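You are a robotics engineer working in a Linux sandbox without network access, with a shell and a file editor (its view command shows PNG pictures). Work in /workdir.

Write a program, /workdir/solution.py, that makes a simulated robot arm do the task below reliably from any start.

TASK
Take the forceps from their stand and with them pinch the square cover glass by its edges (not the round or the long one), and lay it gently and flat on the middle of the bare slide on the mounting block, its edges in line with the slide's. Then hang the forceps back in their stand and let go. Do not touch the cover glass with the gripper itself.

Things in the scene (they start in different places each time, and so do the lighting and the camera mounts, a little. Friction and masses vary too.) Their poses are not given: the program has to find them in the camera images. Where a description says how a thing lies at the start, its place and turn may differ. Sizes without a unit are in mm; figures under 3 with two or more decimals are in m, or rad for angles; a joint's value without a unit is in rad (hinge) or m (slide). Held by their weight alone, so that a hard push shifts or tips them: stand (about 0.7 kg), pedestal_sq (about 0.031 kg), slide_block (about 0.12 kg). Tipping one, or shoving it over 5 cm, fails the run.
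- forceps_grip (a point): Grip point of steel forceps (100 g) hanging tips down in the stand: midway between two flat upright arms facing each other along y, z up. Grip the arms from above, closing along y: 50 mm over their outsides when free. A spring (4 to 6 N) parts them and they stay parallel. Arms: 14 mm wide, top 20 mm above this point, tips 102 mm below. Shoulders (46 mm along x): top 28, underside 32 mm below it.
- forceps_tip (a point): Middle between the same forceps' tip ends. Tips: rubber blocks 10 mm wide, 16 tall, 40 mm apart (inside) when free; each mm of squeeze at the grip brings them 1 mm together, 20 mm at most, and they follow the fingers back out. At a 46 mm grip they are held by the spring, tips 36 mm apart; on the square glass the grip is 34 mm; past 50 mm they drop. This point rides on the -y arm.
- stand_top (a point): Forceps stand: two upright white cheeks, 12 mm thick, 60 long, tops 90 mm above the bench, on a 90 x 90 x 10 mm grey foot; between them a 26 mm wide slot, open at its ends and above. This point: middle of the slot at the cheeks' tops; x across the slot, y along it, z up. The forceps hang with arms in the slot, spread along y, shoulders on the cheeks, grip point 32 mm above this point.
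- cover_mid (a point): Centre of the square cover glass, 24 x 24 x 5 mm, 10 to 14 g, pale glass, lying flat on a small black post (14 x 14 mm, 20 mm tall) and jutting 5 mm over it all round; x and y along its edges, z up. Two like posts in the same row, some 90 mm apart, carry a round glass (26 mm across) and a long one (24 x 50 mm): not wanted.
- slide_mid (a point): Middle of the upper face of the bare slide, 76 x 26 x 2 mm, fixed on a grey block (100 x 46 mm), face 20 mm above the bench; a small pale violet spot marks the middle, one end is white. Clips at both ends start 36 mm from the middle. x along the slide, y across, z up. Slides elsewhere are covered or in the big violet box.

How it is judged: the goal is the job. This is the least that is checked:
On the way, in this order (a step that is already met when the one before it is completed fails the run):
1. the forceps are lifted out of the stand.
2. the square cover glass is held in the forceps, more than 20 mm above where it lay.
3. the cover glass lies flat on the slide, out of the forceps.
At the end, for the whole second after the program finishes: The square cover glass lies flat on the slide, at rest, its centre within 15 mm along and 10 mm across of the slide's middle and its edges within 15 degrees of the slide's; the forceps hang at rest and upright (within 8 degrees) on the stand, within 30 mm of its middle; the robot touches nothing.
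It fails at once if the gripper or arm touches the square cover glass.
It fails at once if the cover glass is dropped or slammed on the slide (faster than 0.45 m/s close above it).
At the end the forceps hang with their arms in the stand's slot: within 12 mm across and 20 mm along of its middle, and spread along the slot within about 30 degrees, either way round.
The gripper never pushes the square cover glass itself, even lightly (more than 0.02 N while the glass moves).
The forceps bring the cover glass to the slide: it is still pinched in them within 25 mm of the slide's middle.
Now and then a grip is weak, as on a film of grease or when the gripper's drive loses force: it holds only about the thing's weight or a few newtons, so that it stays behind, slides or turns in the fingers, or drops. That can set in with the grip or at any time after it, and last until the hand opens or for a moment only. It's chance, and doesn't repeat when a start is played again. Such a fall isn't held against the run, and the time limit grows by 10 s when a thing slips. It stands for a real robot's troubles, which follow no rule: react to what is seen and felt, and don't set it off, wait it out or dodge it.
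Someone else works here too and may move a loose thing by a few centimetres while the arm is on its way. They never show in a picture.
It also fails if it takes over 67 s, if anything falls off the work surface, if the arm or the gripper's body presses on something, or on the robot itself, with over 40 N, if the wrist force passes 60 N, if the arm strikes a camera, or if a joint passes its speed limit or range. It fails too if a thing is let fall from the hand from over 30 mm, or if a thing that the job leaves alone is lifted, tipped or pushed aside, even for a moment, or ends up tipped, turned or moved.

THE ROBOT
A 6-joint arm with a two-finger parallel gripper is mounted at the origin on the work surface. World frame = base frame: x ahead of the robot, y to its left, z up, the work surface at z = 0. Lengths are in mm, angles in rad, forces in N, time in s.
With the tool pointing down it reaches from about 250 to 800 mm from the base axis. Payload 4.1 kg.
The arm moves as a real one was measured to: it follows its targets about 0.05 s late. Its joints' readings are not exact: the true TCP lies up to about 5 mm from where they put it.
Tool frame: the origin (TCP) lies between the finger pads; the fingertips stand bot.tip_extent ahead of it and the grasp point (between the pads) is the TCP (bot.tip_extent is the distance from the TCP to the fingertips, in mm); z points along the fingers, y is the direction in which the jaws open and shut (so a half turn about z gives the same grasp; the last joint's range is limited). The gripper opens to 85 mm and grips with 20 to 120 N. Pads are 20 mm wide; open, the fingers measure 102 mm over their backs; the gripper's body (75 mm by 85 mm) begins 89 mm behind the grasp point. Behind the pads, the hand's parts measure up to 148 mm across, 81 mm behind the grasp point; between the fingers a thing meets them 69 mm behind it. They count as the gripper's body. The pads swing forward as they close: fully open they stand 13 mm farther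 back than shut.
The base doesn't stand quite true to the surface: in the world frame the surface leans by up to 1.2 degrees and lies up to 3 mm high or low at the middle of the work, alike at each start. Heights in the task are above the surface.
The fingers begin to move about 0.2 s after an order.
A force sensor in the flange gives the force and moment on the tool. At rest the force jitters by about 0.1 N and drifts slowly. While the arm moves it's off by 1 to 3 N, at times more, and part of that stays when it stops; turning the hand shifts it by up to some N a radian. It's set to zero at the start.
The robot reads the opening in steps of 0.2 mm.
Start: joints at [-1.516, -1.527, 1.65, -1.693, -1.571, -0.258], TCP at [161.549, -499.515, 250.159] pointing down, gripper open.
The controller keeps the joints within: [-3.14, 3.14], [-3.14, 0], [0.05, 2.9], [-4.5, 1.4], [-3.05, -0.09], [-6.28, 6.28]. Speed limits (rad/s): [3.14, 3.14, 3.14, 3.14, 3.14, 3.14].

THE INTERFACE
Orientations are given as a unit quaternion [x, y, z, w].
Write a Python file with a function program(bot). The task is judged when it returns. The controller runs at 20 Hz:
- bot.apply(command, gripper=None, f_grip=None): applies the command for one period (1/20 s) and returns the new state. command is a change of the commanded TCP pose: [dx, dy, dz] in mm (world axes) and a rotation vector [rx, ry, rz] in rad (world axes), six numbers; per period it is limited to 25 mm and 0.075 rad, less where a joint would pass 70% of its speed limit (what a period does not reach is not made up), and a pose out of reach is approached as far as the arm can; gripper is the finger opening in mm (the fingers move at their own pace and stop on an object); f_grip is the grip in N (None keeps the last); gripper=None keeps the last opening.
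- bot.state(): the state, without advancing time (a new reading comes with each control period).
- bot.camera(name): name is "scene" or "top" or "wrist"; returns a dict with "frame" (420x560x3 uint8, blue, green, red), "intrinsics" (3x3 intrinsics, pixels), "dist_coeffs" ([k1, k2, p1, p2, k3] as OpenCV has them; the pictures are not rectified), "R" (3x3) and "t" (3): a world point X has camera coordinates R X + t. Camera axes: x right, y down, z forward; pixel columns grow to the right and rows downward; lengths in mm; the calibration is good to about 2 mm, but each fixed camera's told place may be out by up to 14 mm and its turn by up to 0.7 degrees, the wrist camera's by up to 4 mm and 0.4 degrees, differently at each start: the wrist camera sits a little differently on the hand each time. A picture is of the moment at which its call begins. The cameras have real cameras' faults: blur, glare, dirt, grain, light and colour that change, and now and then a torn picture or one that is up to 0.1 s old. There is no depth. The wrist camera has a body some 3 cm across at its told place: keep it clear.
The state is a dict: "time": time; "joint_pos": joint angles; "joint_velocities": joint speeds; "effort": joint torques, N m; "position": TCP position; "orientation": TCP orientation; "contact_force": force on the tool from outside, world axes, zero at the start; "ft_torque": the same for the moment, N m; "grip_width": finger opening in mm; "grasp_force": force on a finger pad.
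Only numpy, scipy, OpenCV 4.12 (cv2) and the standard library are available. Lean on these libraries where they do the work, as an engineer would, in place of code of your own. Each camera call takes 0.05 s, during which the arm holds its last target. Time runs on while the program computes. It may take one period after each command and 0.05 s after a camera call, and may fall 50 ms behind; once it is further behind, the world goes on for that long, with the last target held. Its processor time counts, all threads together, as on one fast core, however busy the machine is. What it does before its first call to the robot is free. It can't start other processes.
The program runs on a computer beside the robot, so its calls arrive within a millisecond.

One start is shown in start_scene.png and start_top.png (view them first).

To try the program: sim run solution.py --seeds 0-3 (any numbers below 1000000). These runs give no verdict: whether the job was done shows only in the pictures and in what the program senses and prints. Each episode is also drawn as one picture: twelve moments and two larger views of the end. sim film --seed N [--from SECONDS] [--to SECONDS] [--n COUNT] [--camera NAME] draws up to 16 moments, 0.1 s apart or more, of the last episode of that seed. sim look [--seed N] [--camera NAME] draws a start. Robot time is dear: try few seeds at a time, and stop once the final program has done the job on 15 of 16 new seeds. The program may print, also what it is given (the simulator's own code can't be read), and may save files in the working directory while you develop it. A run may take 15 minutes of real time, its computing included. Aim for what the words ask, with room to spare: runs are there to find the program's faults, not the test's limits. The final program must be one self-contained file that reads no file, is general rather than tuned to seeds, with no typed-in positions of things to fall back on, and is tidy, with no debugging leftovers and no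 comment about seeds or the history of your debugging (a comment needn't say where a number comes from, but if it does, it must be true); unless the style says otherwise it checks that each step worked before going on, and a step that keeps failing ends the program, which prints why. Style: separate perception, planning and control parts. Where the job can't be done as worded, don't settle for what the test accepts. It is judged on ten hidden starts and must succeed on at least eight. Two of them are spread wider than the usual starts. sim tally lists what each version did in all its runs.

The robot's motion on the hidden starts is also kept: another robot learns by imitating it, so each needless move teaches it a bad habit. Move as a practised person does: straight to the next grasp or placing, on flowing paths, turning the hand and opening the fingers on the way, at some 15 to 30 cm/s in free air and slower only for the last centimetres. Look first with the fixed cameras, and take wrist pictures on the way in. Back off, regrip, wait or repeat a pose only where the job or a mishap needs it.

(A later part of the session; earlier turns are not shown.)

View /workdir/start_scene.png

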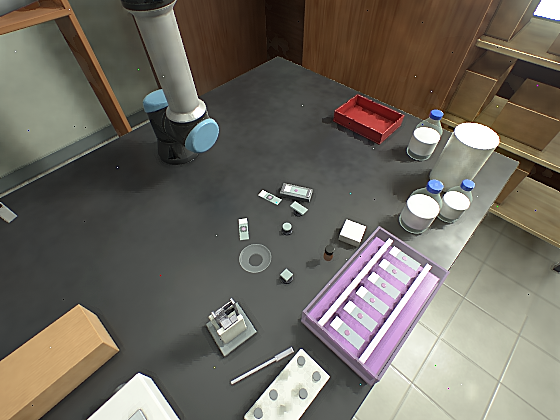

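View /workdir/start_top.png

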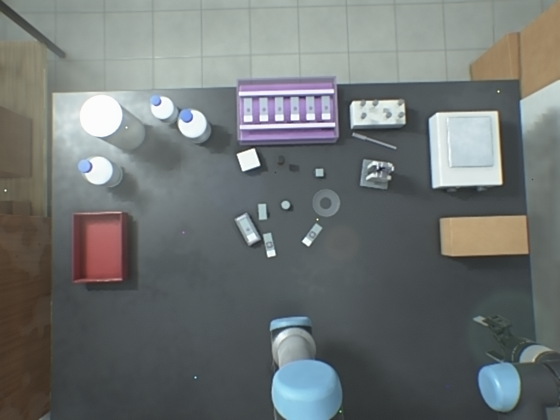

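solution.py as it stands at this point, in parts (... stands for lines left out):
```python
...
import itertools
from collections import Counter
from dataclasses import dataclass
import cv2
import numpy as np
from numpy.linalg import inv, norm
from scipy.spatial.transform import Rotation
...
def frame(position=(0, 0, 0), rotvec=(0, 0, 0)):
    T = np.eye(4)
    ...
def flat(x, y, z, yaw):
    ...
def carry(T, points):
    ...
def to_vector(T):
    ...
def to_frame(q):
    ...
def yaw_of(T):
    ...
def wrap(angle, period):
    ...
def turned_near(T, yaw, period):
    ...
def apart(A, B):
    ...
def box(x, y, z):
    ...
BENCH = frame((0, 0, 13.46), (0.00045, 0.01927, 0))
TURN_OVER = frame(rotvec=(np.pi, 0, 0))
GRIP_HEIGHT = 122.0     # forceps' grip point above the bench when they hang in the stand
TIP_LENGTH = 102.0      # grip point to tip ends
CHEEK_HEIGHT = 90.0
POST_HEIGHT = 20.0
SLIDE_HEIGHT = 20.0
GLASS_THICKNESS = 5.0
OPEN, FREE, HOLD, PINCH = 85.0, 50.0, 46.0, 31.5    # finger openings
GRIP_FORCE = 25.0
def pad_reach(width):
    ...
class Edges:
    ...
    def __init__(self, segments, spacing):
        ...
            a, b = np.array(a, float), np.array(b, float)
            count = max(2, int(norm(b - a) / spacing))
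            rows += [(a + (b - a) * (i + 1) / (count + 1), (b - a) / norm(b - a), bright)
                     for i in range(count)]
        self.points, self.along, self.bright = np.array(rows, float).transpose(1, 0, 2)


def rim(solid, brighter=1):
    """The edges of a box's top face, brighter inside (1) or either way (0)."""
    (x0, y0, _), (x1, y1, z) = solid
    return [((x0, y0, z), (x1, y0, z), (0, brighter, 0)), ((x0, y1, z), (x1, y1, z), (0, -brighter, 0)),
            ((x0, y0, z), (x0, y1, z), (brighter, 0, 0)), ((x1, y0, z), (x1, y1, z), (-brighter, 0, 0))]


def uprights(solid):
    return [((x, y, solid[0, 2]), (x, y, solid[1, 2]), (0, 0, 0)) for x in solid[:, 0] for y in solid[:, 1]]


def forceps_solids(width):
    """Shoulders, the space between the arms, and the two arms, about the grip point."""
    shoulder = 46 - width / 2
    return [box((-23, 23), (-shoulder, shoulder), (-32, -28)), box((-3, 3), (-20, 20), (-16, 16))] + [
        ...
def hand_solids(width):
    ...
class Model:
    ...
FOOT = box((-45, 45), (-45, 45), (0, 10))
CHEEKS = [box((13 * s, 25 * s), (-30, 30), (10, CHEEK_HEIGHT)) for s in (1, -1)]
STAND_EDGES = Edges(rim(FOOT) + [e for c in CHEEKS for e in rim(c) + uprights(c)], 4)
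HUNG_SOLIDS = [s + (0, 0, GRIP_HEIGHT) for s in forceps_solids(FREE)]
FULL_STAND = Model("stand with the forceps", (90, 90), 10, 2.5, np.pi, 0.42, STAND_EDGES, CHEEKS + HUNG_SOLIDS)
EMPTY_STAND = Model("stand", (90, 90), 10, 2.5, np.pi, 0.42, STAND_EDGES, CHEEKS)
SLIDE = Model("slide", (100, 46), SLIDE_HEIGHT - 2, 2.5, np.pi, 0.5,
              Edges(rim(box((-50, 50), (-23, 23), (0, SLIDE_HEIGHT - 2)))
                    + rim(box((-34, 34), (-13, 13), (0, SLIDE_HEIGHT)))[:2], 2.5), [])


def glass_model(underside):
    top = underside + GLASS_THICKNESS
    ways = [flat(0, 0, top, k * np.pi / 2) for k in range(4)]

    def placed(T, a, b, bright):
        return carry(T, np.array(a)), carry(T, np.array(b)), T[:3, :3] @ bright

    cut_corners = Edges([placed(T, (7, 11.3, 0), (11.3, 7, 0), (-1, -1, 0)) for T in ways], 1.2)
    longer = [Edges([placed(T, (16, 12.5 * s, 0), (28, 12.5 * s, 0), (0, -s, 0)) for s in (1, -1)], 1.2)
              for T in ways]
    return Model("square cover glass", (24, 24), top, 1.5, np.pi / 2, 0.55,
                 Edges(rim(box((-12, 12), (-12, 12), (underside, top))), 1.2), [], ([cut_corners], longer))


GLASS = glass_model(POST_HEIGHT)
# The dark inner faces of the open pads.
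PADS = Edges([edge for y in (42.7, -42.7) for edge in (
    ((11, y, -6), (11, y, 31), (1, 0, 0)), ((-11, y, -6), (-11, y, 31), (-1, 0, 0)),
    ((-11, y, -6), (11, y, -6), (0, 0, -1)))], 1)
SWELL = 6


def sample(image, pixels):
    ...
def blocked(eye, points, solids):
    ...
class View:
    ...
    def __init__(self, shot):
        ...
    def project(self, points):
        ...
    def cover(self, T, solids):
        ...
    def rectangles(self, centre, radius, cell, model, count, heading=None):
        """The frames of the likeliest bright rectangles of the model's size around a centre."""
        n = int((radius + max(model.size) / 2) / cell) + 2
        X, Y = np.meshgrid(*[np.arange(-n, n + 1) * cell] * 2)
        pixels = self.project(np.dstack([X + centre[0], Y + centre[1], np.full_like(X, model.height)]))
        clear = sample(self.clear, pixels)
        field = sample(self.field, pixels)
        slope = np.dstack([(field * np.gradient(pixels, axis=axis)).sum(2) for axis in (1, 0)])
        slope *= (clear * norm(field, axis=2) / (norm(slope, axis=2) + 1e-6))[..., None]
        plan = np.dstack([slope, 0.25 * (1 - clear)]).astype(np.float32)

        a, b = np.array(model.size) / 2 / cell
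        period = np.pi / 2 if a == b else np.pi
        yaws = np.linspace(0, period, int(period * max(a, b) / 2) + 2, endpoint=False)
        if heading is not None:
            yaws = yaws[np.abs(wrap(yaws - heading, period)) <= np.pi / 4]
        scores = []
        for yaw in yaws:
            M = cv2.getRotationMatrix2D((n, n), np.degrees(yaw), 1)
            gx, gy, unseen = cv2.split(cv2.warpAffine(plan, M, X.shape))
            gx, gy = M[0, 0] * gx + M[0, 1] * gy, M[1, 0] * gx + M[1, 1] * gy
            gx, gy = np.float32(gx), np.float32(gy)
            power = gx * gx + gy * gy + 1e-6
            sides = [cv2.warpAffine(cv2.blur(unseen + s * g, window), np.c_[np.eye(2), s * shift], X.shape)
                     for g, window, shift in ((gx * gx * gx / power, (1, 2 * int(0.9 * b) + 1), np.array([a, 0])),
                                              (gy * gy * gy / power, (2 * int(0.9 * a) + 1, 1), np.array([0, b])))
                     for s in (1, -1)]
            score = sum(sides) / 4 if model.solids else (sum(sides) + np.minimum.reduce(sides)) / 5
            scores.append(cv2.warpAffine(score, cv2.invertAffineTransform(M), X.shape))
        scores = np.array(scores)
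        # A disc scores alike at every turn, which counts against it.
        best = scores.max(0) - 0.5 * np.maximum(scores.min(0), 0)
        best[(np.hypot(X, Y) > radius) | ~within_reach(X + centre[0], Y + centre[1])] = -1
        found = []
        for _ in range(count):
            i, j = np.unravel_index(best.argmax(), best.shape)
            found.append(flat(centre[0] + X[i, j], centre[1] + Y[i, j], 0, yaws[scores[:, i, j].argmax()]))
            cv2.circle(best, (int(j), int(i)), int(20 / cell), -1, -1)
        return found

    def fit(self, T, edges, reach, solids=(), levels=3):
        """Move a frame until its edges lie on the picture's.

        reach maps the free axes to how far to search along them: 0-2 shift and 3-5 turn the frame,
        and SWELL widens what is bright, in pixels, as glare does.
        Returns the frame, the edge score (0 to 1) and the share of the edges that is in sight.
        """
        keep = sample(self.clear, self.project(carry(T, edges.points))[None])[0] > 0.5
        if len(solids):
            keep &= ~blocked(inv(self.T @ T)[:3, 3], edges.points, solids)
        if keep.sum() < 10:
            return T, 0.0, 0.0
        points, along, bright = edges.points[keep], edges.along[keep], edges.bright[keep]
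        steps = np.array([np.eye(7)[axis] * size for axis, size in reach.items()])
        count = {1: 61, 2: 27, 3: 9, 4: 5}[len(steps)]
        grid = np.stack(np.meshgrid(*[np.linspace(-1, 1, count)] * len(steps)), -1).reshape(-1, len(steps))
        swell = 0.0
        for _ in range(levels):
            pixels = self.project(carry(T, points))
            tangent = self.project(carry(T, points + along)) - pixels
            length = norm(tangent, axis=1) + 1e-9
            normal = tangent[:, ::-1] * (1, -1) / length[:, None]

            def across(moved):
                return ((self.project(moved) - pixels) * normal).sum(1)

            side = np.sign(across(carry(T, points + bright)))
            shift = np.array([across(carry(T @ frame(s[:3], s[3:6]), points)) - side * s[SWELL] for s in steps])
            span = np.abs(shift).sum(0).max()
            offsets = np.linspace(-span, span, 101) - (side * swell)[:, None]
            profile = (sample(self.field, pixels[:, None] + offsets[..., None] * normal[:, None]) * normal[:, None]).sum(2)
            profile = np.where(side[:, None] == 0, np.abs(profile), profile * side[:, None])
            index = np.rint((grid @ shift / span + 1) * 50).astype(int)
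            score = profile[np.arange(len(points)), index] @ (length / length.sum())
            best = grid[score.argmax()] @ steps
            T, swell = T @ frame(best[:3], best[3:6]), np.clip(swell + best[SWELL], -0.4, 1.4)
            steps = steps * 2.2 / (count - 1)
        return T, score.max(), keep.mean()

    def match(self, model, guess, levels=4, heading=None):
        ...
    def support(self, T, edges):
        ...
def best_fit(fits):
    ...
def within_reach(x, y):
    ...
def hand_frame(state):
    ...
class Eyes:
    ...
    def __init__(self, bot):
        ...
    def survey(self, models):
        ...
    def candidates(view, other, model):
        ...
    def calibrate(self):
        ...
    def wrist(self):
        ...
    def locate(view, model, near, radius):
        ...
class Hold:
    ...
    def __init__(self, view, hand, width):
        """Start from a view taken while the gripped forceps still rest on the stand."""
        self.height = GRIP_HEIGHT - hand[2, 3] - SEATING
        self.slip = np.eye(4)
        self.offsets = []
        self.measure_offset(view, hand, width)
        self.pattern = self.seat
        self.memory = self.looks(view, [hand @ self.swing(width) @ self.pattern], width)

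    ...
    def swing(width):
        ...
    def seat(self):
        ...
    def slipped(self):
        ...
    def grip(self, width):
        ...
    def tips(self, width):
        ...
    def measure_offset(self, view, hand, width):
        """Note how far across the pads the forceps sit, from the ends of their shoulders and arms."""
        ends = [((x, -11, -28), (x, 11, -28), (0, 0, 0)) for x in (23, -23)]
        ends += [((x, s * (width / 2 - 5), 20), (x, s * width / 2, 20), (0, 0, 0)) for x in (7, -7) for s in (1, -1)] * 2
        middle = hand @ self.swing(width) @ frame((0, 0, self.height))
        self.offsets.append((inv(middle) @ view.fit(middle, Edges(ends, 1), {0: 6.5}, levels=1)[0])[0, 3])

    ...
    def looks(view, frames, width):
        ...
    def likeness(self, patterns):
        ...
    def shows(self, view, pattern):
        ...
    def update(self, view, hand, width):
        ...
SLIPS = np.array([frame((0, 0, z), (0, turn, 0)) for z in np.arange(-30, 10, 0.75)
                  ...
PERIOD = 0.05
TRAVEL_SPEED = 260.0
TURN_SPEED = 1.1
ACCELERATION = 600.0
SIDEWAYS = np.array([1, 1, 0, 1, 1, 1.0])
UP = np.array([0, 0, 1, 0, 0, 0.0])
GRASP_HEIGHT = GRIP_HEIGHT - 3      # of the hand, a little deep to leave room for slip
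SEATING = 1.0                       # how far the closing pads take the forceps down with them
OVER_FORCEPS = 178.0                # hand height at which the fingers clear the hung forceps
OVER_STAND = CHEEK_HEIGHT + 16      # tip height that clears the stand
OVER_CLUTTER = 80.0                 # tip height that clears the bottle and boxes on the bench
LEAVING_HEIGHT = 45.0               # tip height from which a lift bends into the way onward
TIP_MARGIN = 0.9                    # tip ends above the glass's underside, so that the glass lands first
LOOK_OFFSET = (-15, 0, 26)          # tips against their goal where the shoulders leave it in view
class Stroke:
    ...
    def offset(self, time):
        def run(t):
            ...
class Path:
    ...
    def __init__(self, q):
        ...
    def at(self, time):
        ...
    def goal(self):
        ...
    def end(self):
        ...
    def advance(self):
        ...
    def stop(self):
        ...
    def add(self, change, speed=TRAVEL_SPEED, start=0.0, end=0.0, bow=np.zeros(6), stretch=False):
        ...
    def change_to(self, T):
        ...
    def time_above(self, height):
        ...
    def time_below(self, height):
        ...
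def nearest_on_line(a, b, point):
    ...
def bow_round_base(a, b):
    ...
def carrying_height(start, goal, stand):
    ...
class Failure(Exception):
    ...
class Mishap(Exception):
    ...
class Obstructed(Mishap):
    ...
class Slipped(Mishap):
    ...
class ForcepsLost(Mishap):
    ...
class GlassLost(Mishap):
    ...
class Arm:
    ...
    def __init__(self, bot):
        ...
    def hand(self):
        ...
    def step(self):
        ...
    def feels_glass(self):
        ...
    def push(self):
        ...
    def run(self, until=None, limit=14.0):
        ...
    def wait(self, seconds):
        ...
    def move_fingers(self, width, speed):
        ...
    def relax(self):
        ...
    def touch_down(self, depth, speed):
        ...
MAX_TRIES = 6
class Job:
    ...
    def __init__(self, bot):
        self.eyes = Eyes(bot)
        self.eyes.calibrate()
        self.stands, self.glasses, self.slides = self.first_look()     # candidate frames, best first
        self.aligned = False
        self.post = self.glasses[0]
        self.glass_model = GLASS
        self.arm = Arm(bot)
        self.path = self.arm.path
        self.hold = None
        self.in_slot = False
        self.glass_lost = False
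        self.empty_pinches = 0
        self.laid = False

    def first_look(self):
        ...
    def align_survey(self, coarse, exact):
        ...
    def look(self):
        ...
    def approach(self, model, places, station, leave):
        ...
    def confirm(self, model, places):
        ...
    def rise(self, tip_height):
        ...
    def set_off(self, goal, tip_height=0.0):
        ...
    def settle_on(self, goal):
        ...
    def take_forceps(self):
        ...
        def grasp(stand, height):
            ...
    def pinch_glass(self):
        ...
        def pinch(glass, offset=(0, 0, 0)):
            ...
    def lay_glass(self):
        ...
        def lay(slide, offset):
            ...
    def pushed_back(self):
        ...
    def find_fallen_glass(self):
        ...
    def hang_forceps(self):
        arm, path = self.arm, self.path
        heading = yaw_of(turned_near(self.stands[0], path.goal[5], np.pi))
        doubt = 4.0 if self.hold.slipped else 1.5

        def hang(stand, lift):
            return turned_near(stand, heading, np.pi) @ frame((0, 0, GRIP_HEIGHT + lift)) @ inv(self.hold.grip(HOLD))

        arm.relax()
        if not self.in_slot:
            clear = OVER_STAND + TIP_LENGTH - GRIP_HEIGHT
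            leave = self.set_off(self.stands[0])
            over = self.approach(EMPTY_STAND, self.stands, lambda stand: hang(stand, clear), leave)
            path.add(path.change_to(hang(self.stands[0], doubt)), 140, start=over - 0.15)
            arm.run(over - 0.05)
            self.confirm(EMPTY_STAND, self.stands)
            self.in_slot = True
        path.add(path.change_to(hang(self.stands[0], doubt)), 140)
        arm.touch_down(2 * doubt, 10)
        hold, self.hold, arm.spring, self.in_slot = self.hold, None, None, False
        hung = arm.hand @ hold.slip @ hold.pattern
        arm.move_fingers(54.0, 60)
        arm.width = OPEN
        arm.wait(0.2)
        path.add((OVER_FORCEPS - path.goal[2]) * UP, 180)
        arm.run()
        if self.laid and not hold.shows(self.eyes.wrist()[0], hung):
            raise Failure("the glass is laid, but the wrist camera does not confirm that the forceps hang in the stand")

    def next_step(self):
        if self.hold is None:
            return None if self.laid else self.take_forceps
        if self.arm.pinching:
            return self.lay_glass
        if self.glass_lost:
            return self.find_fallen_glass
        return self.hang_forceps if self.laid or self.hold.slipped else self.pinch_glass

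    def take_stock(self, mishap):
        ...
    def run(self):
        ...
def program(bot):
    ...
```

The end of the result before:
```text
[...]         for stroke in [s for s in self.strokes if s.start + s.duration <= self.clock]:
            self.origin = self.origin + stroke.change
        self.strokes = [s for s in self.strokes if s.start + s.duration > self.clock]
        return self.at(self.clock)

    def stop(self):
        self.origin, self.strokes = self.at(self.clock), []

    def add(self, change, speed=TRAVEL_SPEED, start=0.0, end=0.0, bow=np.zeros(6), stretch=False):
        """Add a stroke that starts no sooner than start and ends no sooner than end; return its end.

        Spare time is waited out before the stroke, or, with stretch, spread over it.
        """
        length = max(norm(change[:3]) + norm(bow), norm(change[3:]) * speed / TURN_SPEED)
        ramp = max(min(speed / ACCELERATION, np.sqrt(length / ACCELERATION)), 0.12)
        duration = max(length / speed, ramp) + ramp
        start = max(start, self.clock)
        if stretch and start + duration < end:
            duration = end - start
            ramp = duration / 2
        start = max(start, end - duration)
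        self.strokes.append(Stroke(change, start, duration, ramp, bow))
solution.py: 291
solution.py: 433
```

```bash
cd /workdir; python3 - <<'E'
s=open('solution.py').read()
def rep(a,b):
    global s
    assert a in s,a
    s=s.replace(a,b,1)
rep('''def rim(solid, brighter=1):
    """The edges of a box's top face, brighter inside (1) or either way (0)."""''','''def rim(solid):
    """The edges of a box's top face, brighter inside."""''')
s=s.replace("(0, brighter, 0)","(0, 1, 0)").replace("(0, -brighter, 0)","(0, -1, 0)").replace("(brighter, 0, 0)","(1, 0, 0)").replace("(-brighter, 0, 0)","(-1, 0, 0)")
rep("def uprights(solid):\n",'def uprights(solid):\n    """The upright edges of a box, brighter on either side."""\n')
rep("def glass_model(underside):\n",'def glass_model(underside):\n    """The square glass at a height. Cut corners mark the round glass; longer sides, the long one or a slide."""\n')
rep("SWELL = 6\n","SWELL = 6   # the axis of View.fit that follows the six of a frame\n")
rep('''            profile = (sample(self.field, pixels[:, None] + offsets[..., None] * normal[:, None]) * normal[:, None]).sum(2)
''','''            lines = pixels[:, None] + offsets[..., None] * normal[:, None]
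            profile = (sample(self.field, lines) * normal[:, None]).sum(2)
''')
rep('''        ends += [((x, s * (width / 2 - 5), 20), (x, s * width / 2, 20), (0, 0, 0)) for x in (7, -7) for s in (1, -1)] * 2
''','''        ends += 2 * [((x, s * (width / 2 - 5), 20), (x, s * width / 2, 20), (0, 0, 0))
                     for x in (7, -7) for s in (1, -1)]
''')
rep("            score = sum(sides) / 4 if","            # Every side has to show, unless the thing's own upper parts may hide one.\n            score = sum(sides) / 4 if")
rep("        self.pattern = self.seat\n","        self.pattern = self.seat    # the frame in which the remembered patterns are read\n")
open('solution.py','w').write(s)
E
cat > t9.py <<'E'
from solution import *
import pickle
P=pickle.load(open('d/ex_1.pkl','rb'))[0]
M=[View(P[i][2]) for i in (5,7)];u=[(423,132),(433,17)]
x=[cv2.undistortPoints(np.array([[p]],float),v.K,v.distortion)[0].T for p,v in zip(u,M)]
X=cv2.triangulatePoints(M[0].T[:3],M[1].T[:3],*x);print('bottle top',(X[:3]/X[3]).T)
E
python3 t9.py; sed -n '560,$p' solution.py | head -150; sim run solution.py --seeds 200-207
```

```text
bottle top [[686.9502775   21.55356511  48.41119094]]
        start = max(start, self.clock)
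        if stretch and start + duration < end:
            duration = end - start
            ramp = duration / 2
        start = max(start, end - duration)
        self.strokes.append(Stroke(change, start, duration, ramp, bow))
        return start + duration

    def change_to(self, T):
        change = to_vector(T) - self.goal
        change[3:] = wrap(change[3:], 2 * np.pi)
        return change

    def time_above(self, height):
        """When the way first rises above a height."""
        return next((t for t in np.arange(self.clock, self.end, PERIOD) if self.at(t)[2] >= height), self.end)

    def time_below(self, height):
        """When the way first sinks below a height."""
        return next((t for t in np.arange(self.clock, self.end, PERIOD) if self.at(t)[2] <= height), self.end)


def nearest_on_line(a, b, point):
    along = np.clip((point - a) @ (b - a) / max((b - a) @ (b - a), 1e-6), 0, 1)
    return a + along * (b - a)


def bow_round_base(a, b):
    """The sideways bulge that keeps a straight way from passing close to the robot's base."""
    nearest = nearest_on_line(a, b, np.zeros(2))
    lack = max(min(norm(a), norm(b), 330) - norm(nearest), 0)
    return np.r_[nearest / norm(nearest) * lack, 0, 0, 0, 0]


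def carrying_height(start, goal, stand):
    """The tip height for a way between two places: higher where it passes the stand."""
    nearest = nearest_on_line(start[:2, 3], goal[:2, 3], stand[:2, 3])
    return OVER_STAND if norm(nearest - stand[:2, 3]) < 120 else OVER_CLUTTER


# ------------------------------------------------------------------------------- control

class Failure(Exception):
    """The job cannot go on."""


class Mishap(Exception):
    """A step did not work out and may be tried again."""


class Obstructed(Mishap):
    """The hand met something on its way."""


class Slipped(Mishap):
    """The forceps moved in the fingers."""


class ForcepsLost(Mishap):
    """The fingers no longer feel the forceps' spring."""


class GlassLost(Mishap):
    """The fingers no longer feel the glass between the tips."""


class Arm:
    """Follows the path, works the fingers, and watches the forces."""

    def __init__(self, bot):
        self.bot, self.state = bot, bot.state()
        self.command = hand_frame(self.state)
        self.path = Path(to_vector(self.command))
        self.width = OPEN
        self.forces = [self.state["contact_force"]] * 10
        self.squeezes = [0.0] * 3
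        self.spring = None          # the forceps' spring force, while they are held
        self.pinching = False

    @property
    def hand(self):
        return hand_frame(self.state)

    def step(self):
        target = to_frame(self.path.advance())
        shift = target[:3, 3] - self.command[:3, 3]
        turn = Rotation.from_matrix(target[:3, :3] @ self.command[:3, :3].T).as_rotvec()
        shift, turn = shift / max(1, norm(shift) / 22), turn / max(1, norm(turn) / 0.07)
        self.command = frame(self.command[:3, 3] + shift, turn) @ frame(-self.command[:3, 3]) @ self.command
        self.state = self.bot.apply(np.r_[BENCH[:3, :3] @ shift, BENCH[:3, :3] @ turn],
                                    gripper=self.width, f_grip=GRIP_FORCE)
        self.forces = self.forces[1:] + [self.state["contact_force"]]
        self.squeezes = self.squeezes[1:] + [self.state["grasp_force"]]
        if self.spring and max(self.squeezes) < 1:
            self.path.stop()
            self.spring, self.pinching = None, False
            raise ForcepsLost("the forceps slipped out of the fingers")
        if self.pinching and not self.feels_glass():
            self.path.stop()
            self.pinching = False
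            raise GlassLost("the cover glass slipped out of the forceps")

    def feels_glass(self):
        return max(self.squeezes) > self.spring + 4

    def push(self):
        """The force that has come on over the last few periods."""
        return self.forces[-1] - np.median(self.forces[2:7], axis=0)

    def run(self, until=None, limit=14.0):
        """Follow the path up to a time, or to its end; back off from a push above the limit."""
        until = self.path.end if until is None else until
        while self.path.clock < until - PERIOD / 2:
            self.step()
            if norm(self.push()) > limit:
                self.path.stop()
                self.path.add(15 * UP)
                self.wait(0.4)
                raise Obstructed("the hand ran into something")

    def wait(self, seconds):
        for _ in range(round(seconds / PERIOD)):
            self.step()

    def move_fingers(self, width, speed):
        """Order the fingers to an opening at a speed; they follow 0.2 s later."""
        while self.width != width:
            gap = width - self.width
            self.width = width if abs(gap) <= speed * PERIOD else self.width + np.sign(gap) * speed * PERIOD
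            self.step()

    def relax(self):
        """Let the forceps spring open while still holding them."""
        self.pinching = False
        if self.width < HOLD:
            self.move_fingers(37.0, 28)
            self.width = HOLD
            self.wait(0.25)

    def touch_down(self, depth, speed):
        """Creep on down from the end of the path until something is felt. Returns whether it was."""
        slow = self.path.end - 0.1
        self.path.add(-depth * UP, speed, start=slow - 0.1)
        self.run(slow, limit=7)
        while self.path.strokes:
            self.step()
            if self.push()[2] > 1.8:
                self.path.stop()
                self.path.origin[2] = self.hand[2, 3]
                return True
seed 200: ran (16.52 s, 0.32 s of it while the program computed)
  peaks (forces smoothed over 0.04 s; joint_speed as a share of its limit): {'wrist_N': 5.29, 'joint_speed': 0.4}
  printed:
    Done: the cover glass is on the slide and the forceps are back in the stand.
seed 201: ran (18.88 s, 0.38 s of it while the program computed)
  peaks (forces smoothed over 0.04 s; joint_speed as a share of its limit): {'wrist_N': 5.62, 'joint_speed': 0.29}
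  printed:
    Done: the cover glass is on the slide and the forceps are back in the stand.
seed 202: ran (18.08 s, 0.23 s of it while the program computed)
  peaks (forces smoothed over 0.04 s; joint_speed as a share of its limit): {'wrist_N': 5.54, 'joint_speed': 0.24}
  printed:
    Done: the cover glass is on the slide and the forceps are back in the stand.
seed 203: ran (18.97 s, 0.27 s of it while the program computed)
  peaks (forces smoothed over 0.04 s; joint_speed as a share of its limit): {'wrist_N': 4.9, 'joint_speed': 0.26}; upsets: ['slide_block was moved 23 mm at 10.7 s']
  printed:
    Done: the cover glass is on the slide and the forceps are back in the stand.
seed 204: ran (18.59 s, 0.34 s of it while the program computed)
  peaks (forces smoothed over 0.04 s; joint_speed as a share of its limit): {'wrist_N': 5.84, 'joint_speed': 0.3}
  printed:
    Done: the cover glass is on the slide and the forceps are back in the stand.
seed 205: ran (18.34 s, 0.24 s of it while the program computed)
  peaks (forces smoothed over 0.04 s; joint_speed as a share of its limit): {'wrist_N': 6.67, 'joint_speed': 0.24}; upsets: ['slide_block was moved 21 mm at 9.9 s']
  printed:
    Done: the cover glass is on the slide and the forceps are back in the stand.
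seed 206: ran (18.63 s, 0.38 s of it while the program computed)
  peaks (forces smoothed over 0.04 s; joint_speed as a share of its limit): {'wrist_N': 5.05, 'joint_speed': 0.25}; upsets: ['slide_block was moved 22 mm at 8.4 s']
  printed:
    Done: the cover glass is on the slide and the forceps are back in the stand.
seed 207: ran (19.94 s, 0.24 s of it while the program computed)
  peaks (forces smoothed over 0.04 s; joint_speed as a share of its limit): {'wrist_N': 5.78, 'joint_speed': 0.33}; upsets: ['slide_block was moved 16 mm at 10.5 s']
  printed:
    Done: the cover glass is on the slide and the forceps are back in the stand.
seed 200 drawn, picture: /workdir/pics/film_86_200.png
seed 201 drawn, picture: /workdir/pics/film_86_201.png
seed 202 drawn, picture: /workdir/pics/film_86_202.png
seed 203 drawn, picture: /workdir/pics/film_86_203.png
seed 204 drawn, picture: /workdir/pics/film_86_204.png
seed 205 drawn, picture: /workdir/pics/film_86_205.png
seed 206 drawn, picture: /workdir/pics/film_86_206.png
seed 207 drawn, picture: /workdir/pics/film_86_207.png
8 run
```

```bash
cd /workdir; python3 - <<'E'
s=open('solution.py').read()
def rep(a,b):
    global s
    assert a in s,a
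    s=s.replace(a,b,1)
rep("        self.laid = False\n","        self.laid = False\n        self.finished = False\n")
rep('''confirm that the forceps hang in the stand")
''','''confirm that the forceps hang in the stand")
        self.finished = self.laid
''')
rep("None if self.laid else self.take_forceps","None if self.finished else self.take_forceps")
open('solution.py','w').write(s)
E
sim run solution.py --seeds 300-307 | grep -v -e drawn -e printed:; sim run solution.py --seeds 308-315 | grep -v -e drawn -e printed:; sim tally | tail -3; ls pics | grep _31
```

```text
seed 300: ran (15.66 s, 0.31 s of it while the program computed)
  peaks (forces smoothed over 0.04 s; joint_speed as a share of its limit): {'wrist_N': 6.39, 'joint_speed': 0.19}; upsets: ['slide_block was moved 15 mm at 8.0 s']
    Done: the cover glass is on the slide and the forceps are back in the stand.
seed 301: ran (16.98 s, 0.43 s of it while the program computed)
  peaks (forces smoothed over 0.04 s; joint_speed as a share of its limit): {'wrist_N': 5.11, 'joint_speed': 0.19}; upsets: ['slide_block was moved 23 mm at 6.2 s']
    Done: the cover glass is on the slide and the forceps are back in the stand.
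seed 302: ran (16.95 s, 0.4 s of it while the program computed)
  peaks (forces smoothed over 0.04 s; joint_speed as a share of its limit): {'wrist_N': 6.01, 'joint_speed': 0.19}; upsets: ['slide_block was moved 35 mm at 8.2 s']
    Done: the cover glass is on the slide and the forceps are back in the stand.
seed 303: ran (16.59 s, 0.39 s of it while the program computed)
  peaks (forces smoothed over 0.04 s; joint_speed as a share of its limit): {'wrist_N': 5.15, 'joint_speed': 0.2}
    Done: the cover glass is on the slide and the forceps are back in the stand.
seed 304: ran (17.6 s, 0.2 s of it while the program computed)
  peaks (forces smoothed over 0.04 s; joint_speed as a share of its limit): {'wrist_N': 4.97, 'joint_speed': 0.22}
    Done: the cover glass is on the slide and the forceps are back in the stand.
seed 305: ran (17.27 s, 0.23 s of it while the program computed)
  peaks (forces smoothed over 0.04 s; joint_speed as a share of its limit): {'wrist_N': 5.34, 'joint_speed': 0.18}; upsets: ['slide_block was moved 32 mm at 8.2 s']
    Done: the cover glass is on the slide and the forceps are back in the stand.
seed 306: ran (16.06 s, 0.21 s of it while the program computed)
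  peaks (forces smoothed over 0.04 s; joint_speed as a share of its limit): {'wrist_N': 5.28, 'joint_speed': 0.39}; upsets: ['slide_block was moved 31 mm at 5.9 s']
    Done: the cover glass is on the slide and the forceps are back in the stand.
seed 307: ran (18.92 s, 0.27 s of it while the program computed)
  peaks (forces smoothed over 0.04 s; joint_speed as a share of its limit): {'wrist_N': 6.54, 'joint_speed': 0.25}
    Done: the cover glass is on the slide and the forceps are back in the stand.
8 run
seed 308: ran (16.08 s, 0.28 s of it while the program computed)
  peaks (forces smoothed over 0.04 s; joint_speed as a share of its limit): {'wrist_N': 5.57, 'joint_speed': 0.41}; upsets: ['slide_block was moved 21 mm at 7.7 s']
    Done: the cover glass is on the slide and the forceps are back in the stand.
seed 309: ran (16.69 s, 0.29 s of it while the program computed)
  peaks (forces smoothed over 0.04 s; joint_speed as a share of its limit): {'wrist_N': 6.26, 'joint_speed': 0.42}
    Done: the cover glass is on the slide and the forceps are back in the stand.
seed 310: ran (19.82 s, 0.28 s of it while the program computed)
  peaks (forces smoothed over 0.04 s; joint_speed as a share of its limit): {'wrist_N': 5.06, 'joint_speed': 0.33}
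    Done: the cover glass is on the slide and the forceps are back in the stand.
seed 311: ran (17.09 s, 0.34 s of it while the program computed)
  peaks (forces smoothed over 0.04 s; joint_speed as a share of its limit): {'wrist_N': 5.45, 'joint_speed': 0.26}
    Done: the cover glass is on the slide and the forceps are back in the stand.
seed 312: ran (18.97 s, 0.28 s of it while the program computed)
  peaks (forces smoothed over 0.04 s; joint_speed as a share of its limit): {'wrist_N': 6.53, 'joint_speed': 0.36}; upsets: ['slide_block was moved 31 mm at 10.2 s']
    Done: the cover glass is on the slide and the forceps are back in the stand.
seed 313: ran (17.72 s, 0.28 s of it while the program computed)
  peaks (forces smoothed over 0.04 s; joint_speed as a share of its limit): {'wrist_N': 5.74, 'joint_speed': 0.32}; upsets: ['slide_block was moved 16 mm at 9.2 s']
    Done: the cover glass is on the slide and the forceps are back in the stand.
seed 314: ran (18.45 s, 0.25 s of it while the program computed)
  peaks (forces smoothed over 0.04 s; joint_speed as a share of its limit): {'wrist_N': 4.91, 'joint_speed': 0.3}; upsets: ['slide_block was moved 18 mm at 8.6 s']
    Done: the cover glass is on the slide and the forceps are back in the stand.
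seed 315: ran (16.97 s, 0.33 s of it while the program computed)
  peaks (forces smoothed over 0.04 s; joint_speed as a share of its limit): {'wrist_N': 5.46, 'joint_speed': 0.27}
    Done: the cover glass is on the slide and the forceps are back in the stand.
8 run
version 12, dev.py: 2 runs, on seeds 28-29; peak wrist force 14 N, highest fall 1 mm, largest shift of a thing to be left alone 0 mm
version 13, solution.py: 8 runs, on seeds 200-207; peak wrist force 7 N, highest fall 1 mm, largest shift of a thing to be left alone 0 mm
version 14, solution.py as it stands: 16 runs, on seeds 300-315; peak wrist force 6 N, highest fall 1 mm, largest shift of a thing to be left alone 0 mm
film_102_310.png
film_102_311.png
film_102_312.png
film_102_313.png
film_102_314.png
film_102_315.png
```

```bash
cd /workdir; python3 - <<'E'
import cv2,glob,numpy as np
ims=[]
for s in range(300,316):
    im=cv2.imread(glob.glob('pics/film_*_%d.png'%s)[0])[675:]
    ims.append(cv2.putText(np.hstack([im[100:340,200:440],cv2.resize(im[90:330,760:1040],(240,240))]),str(s),(4,16),0,.6,(0,255,255),2))
cv2.imwrite('a.png',np.vstack([np.hstack(ims[i:i+4]) for i in range(0,16,4)]))
E
sim film --seed 313 --from 9.6 --to 12.6 --n 12 --camera wrist
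```

View /workdir/a.png

```text
picture: /workdir/pics/part_0_313.png
```

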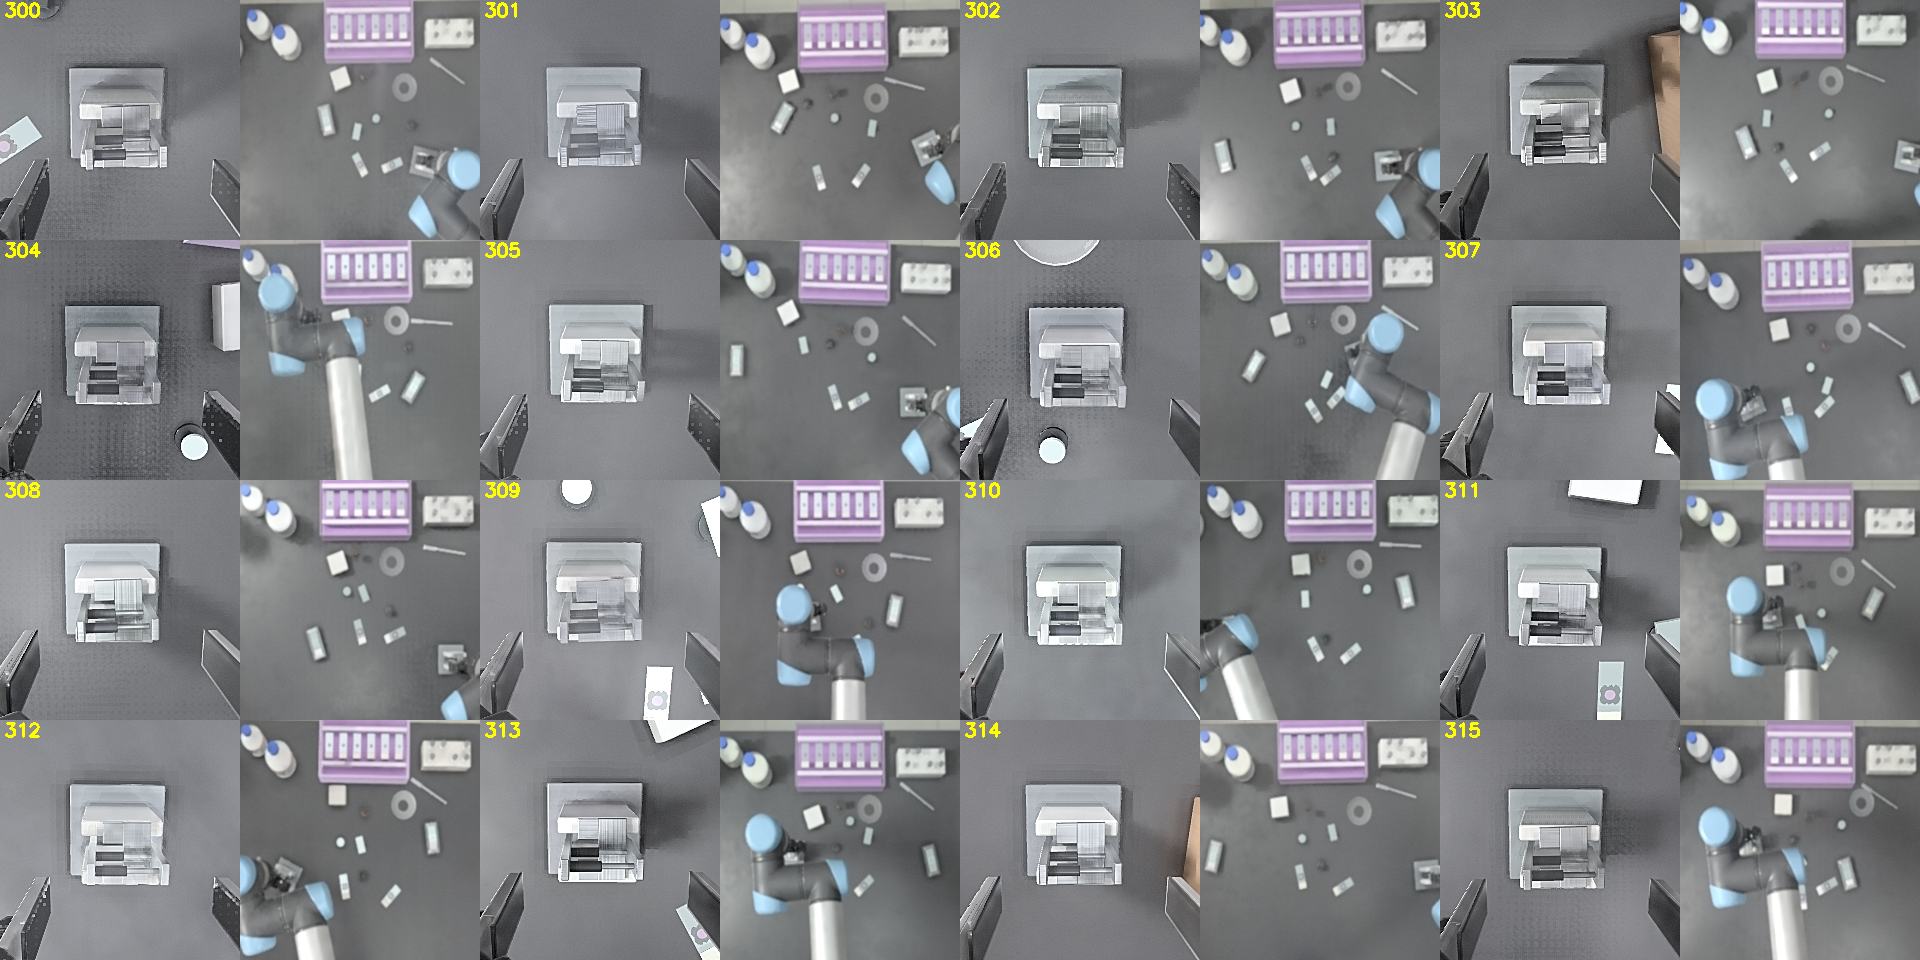

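View /workdir/pics/part_0_313.png

```bash
cd /workdir; grep -nE 'trace|seed|pickle|open\(' solution.py; awk 'length>120' solution.py; wc -l solution.py; sim tally | grep -E 'version (9|10|11|5),'
```

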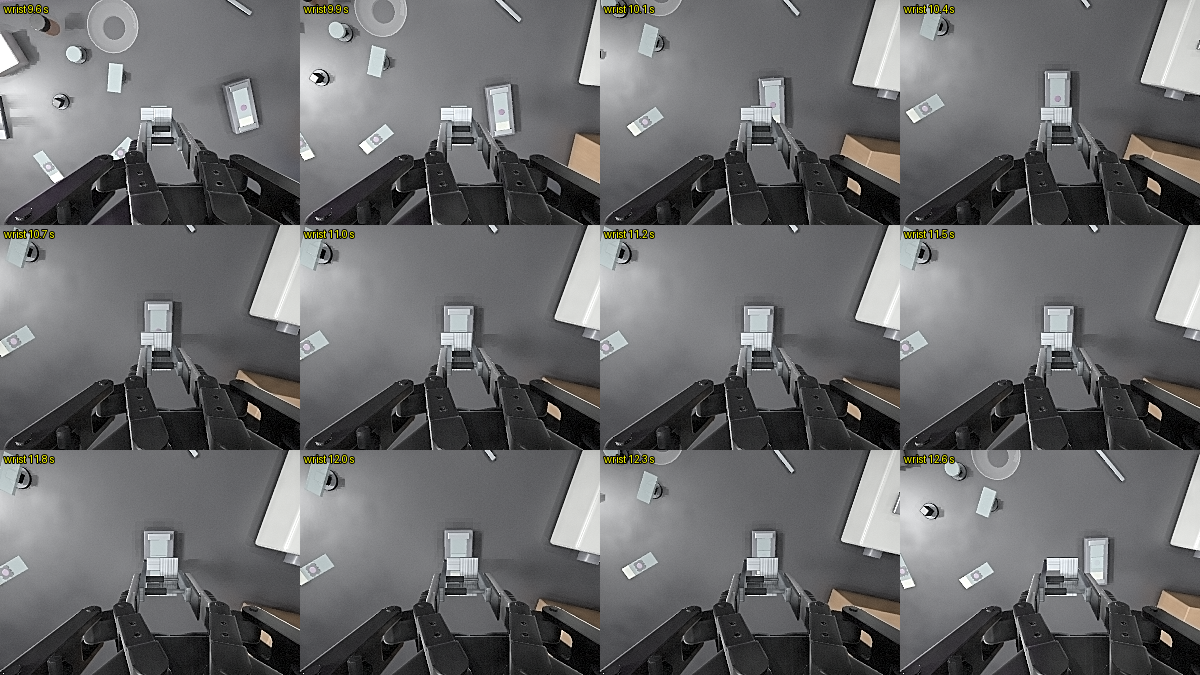

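```text
1000 solution.py
version 5, dev.py: 2 runs, on seeds 0-1; peak wrist force 6 N, highest fall 15 mm, largest shift of a thing to be left alone 0 mm
version 9, dev.py: 2 runs, on seeds 22-23; peak wrist force 5 N, highest fall 38 mm, largest shift of a thing to be left alone 0 mm
version 10, dev.py: 2 runs, on seeds 24-25; peak wrist force 7 N, highest fall 73 mm, largest shift of a thing to be left alone 0 mm
version 11, dev.py: 2 runs, on seeds 26-27; peak wrist force 7 N, highest fall 1 mm, largest shift of a thing to be left alone 227 mm
```

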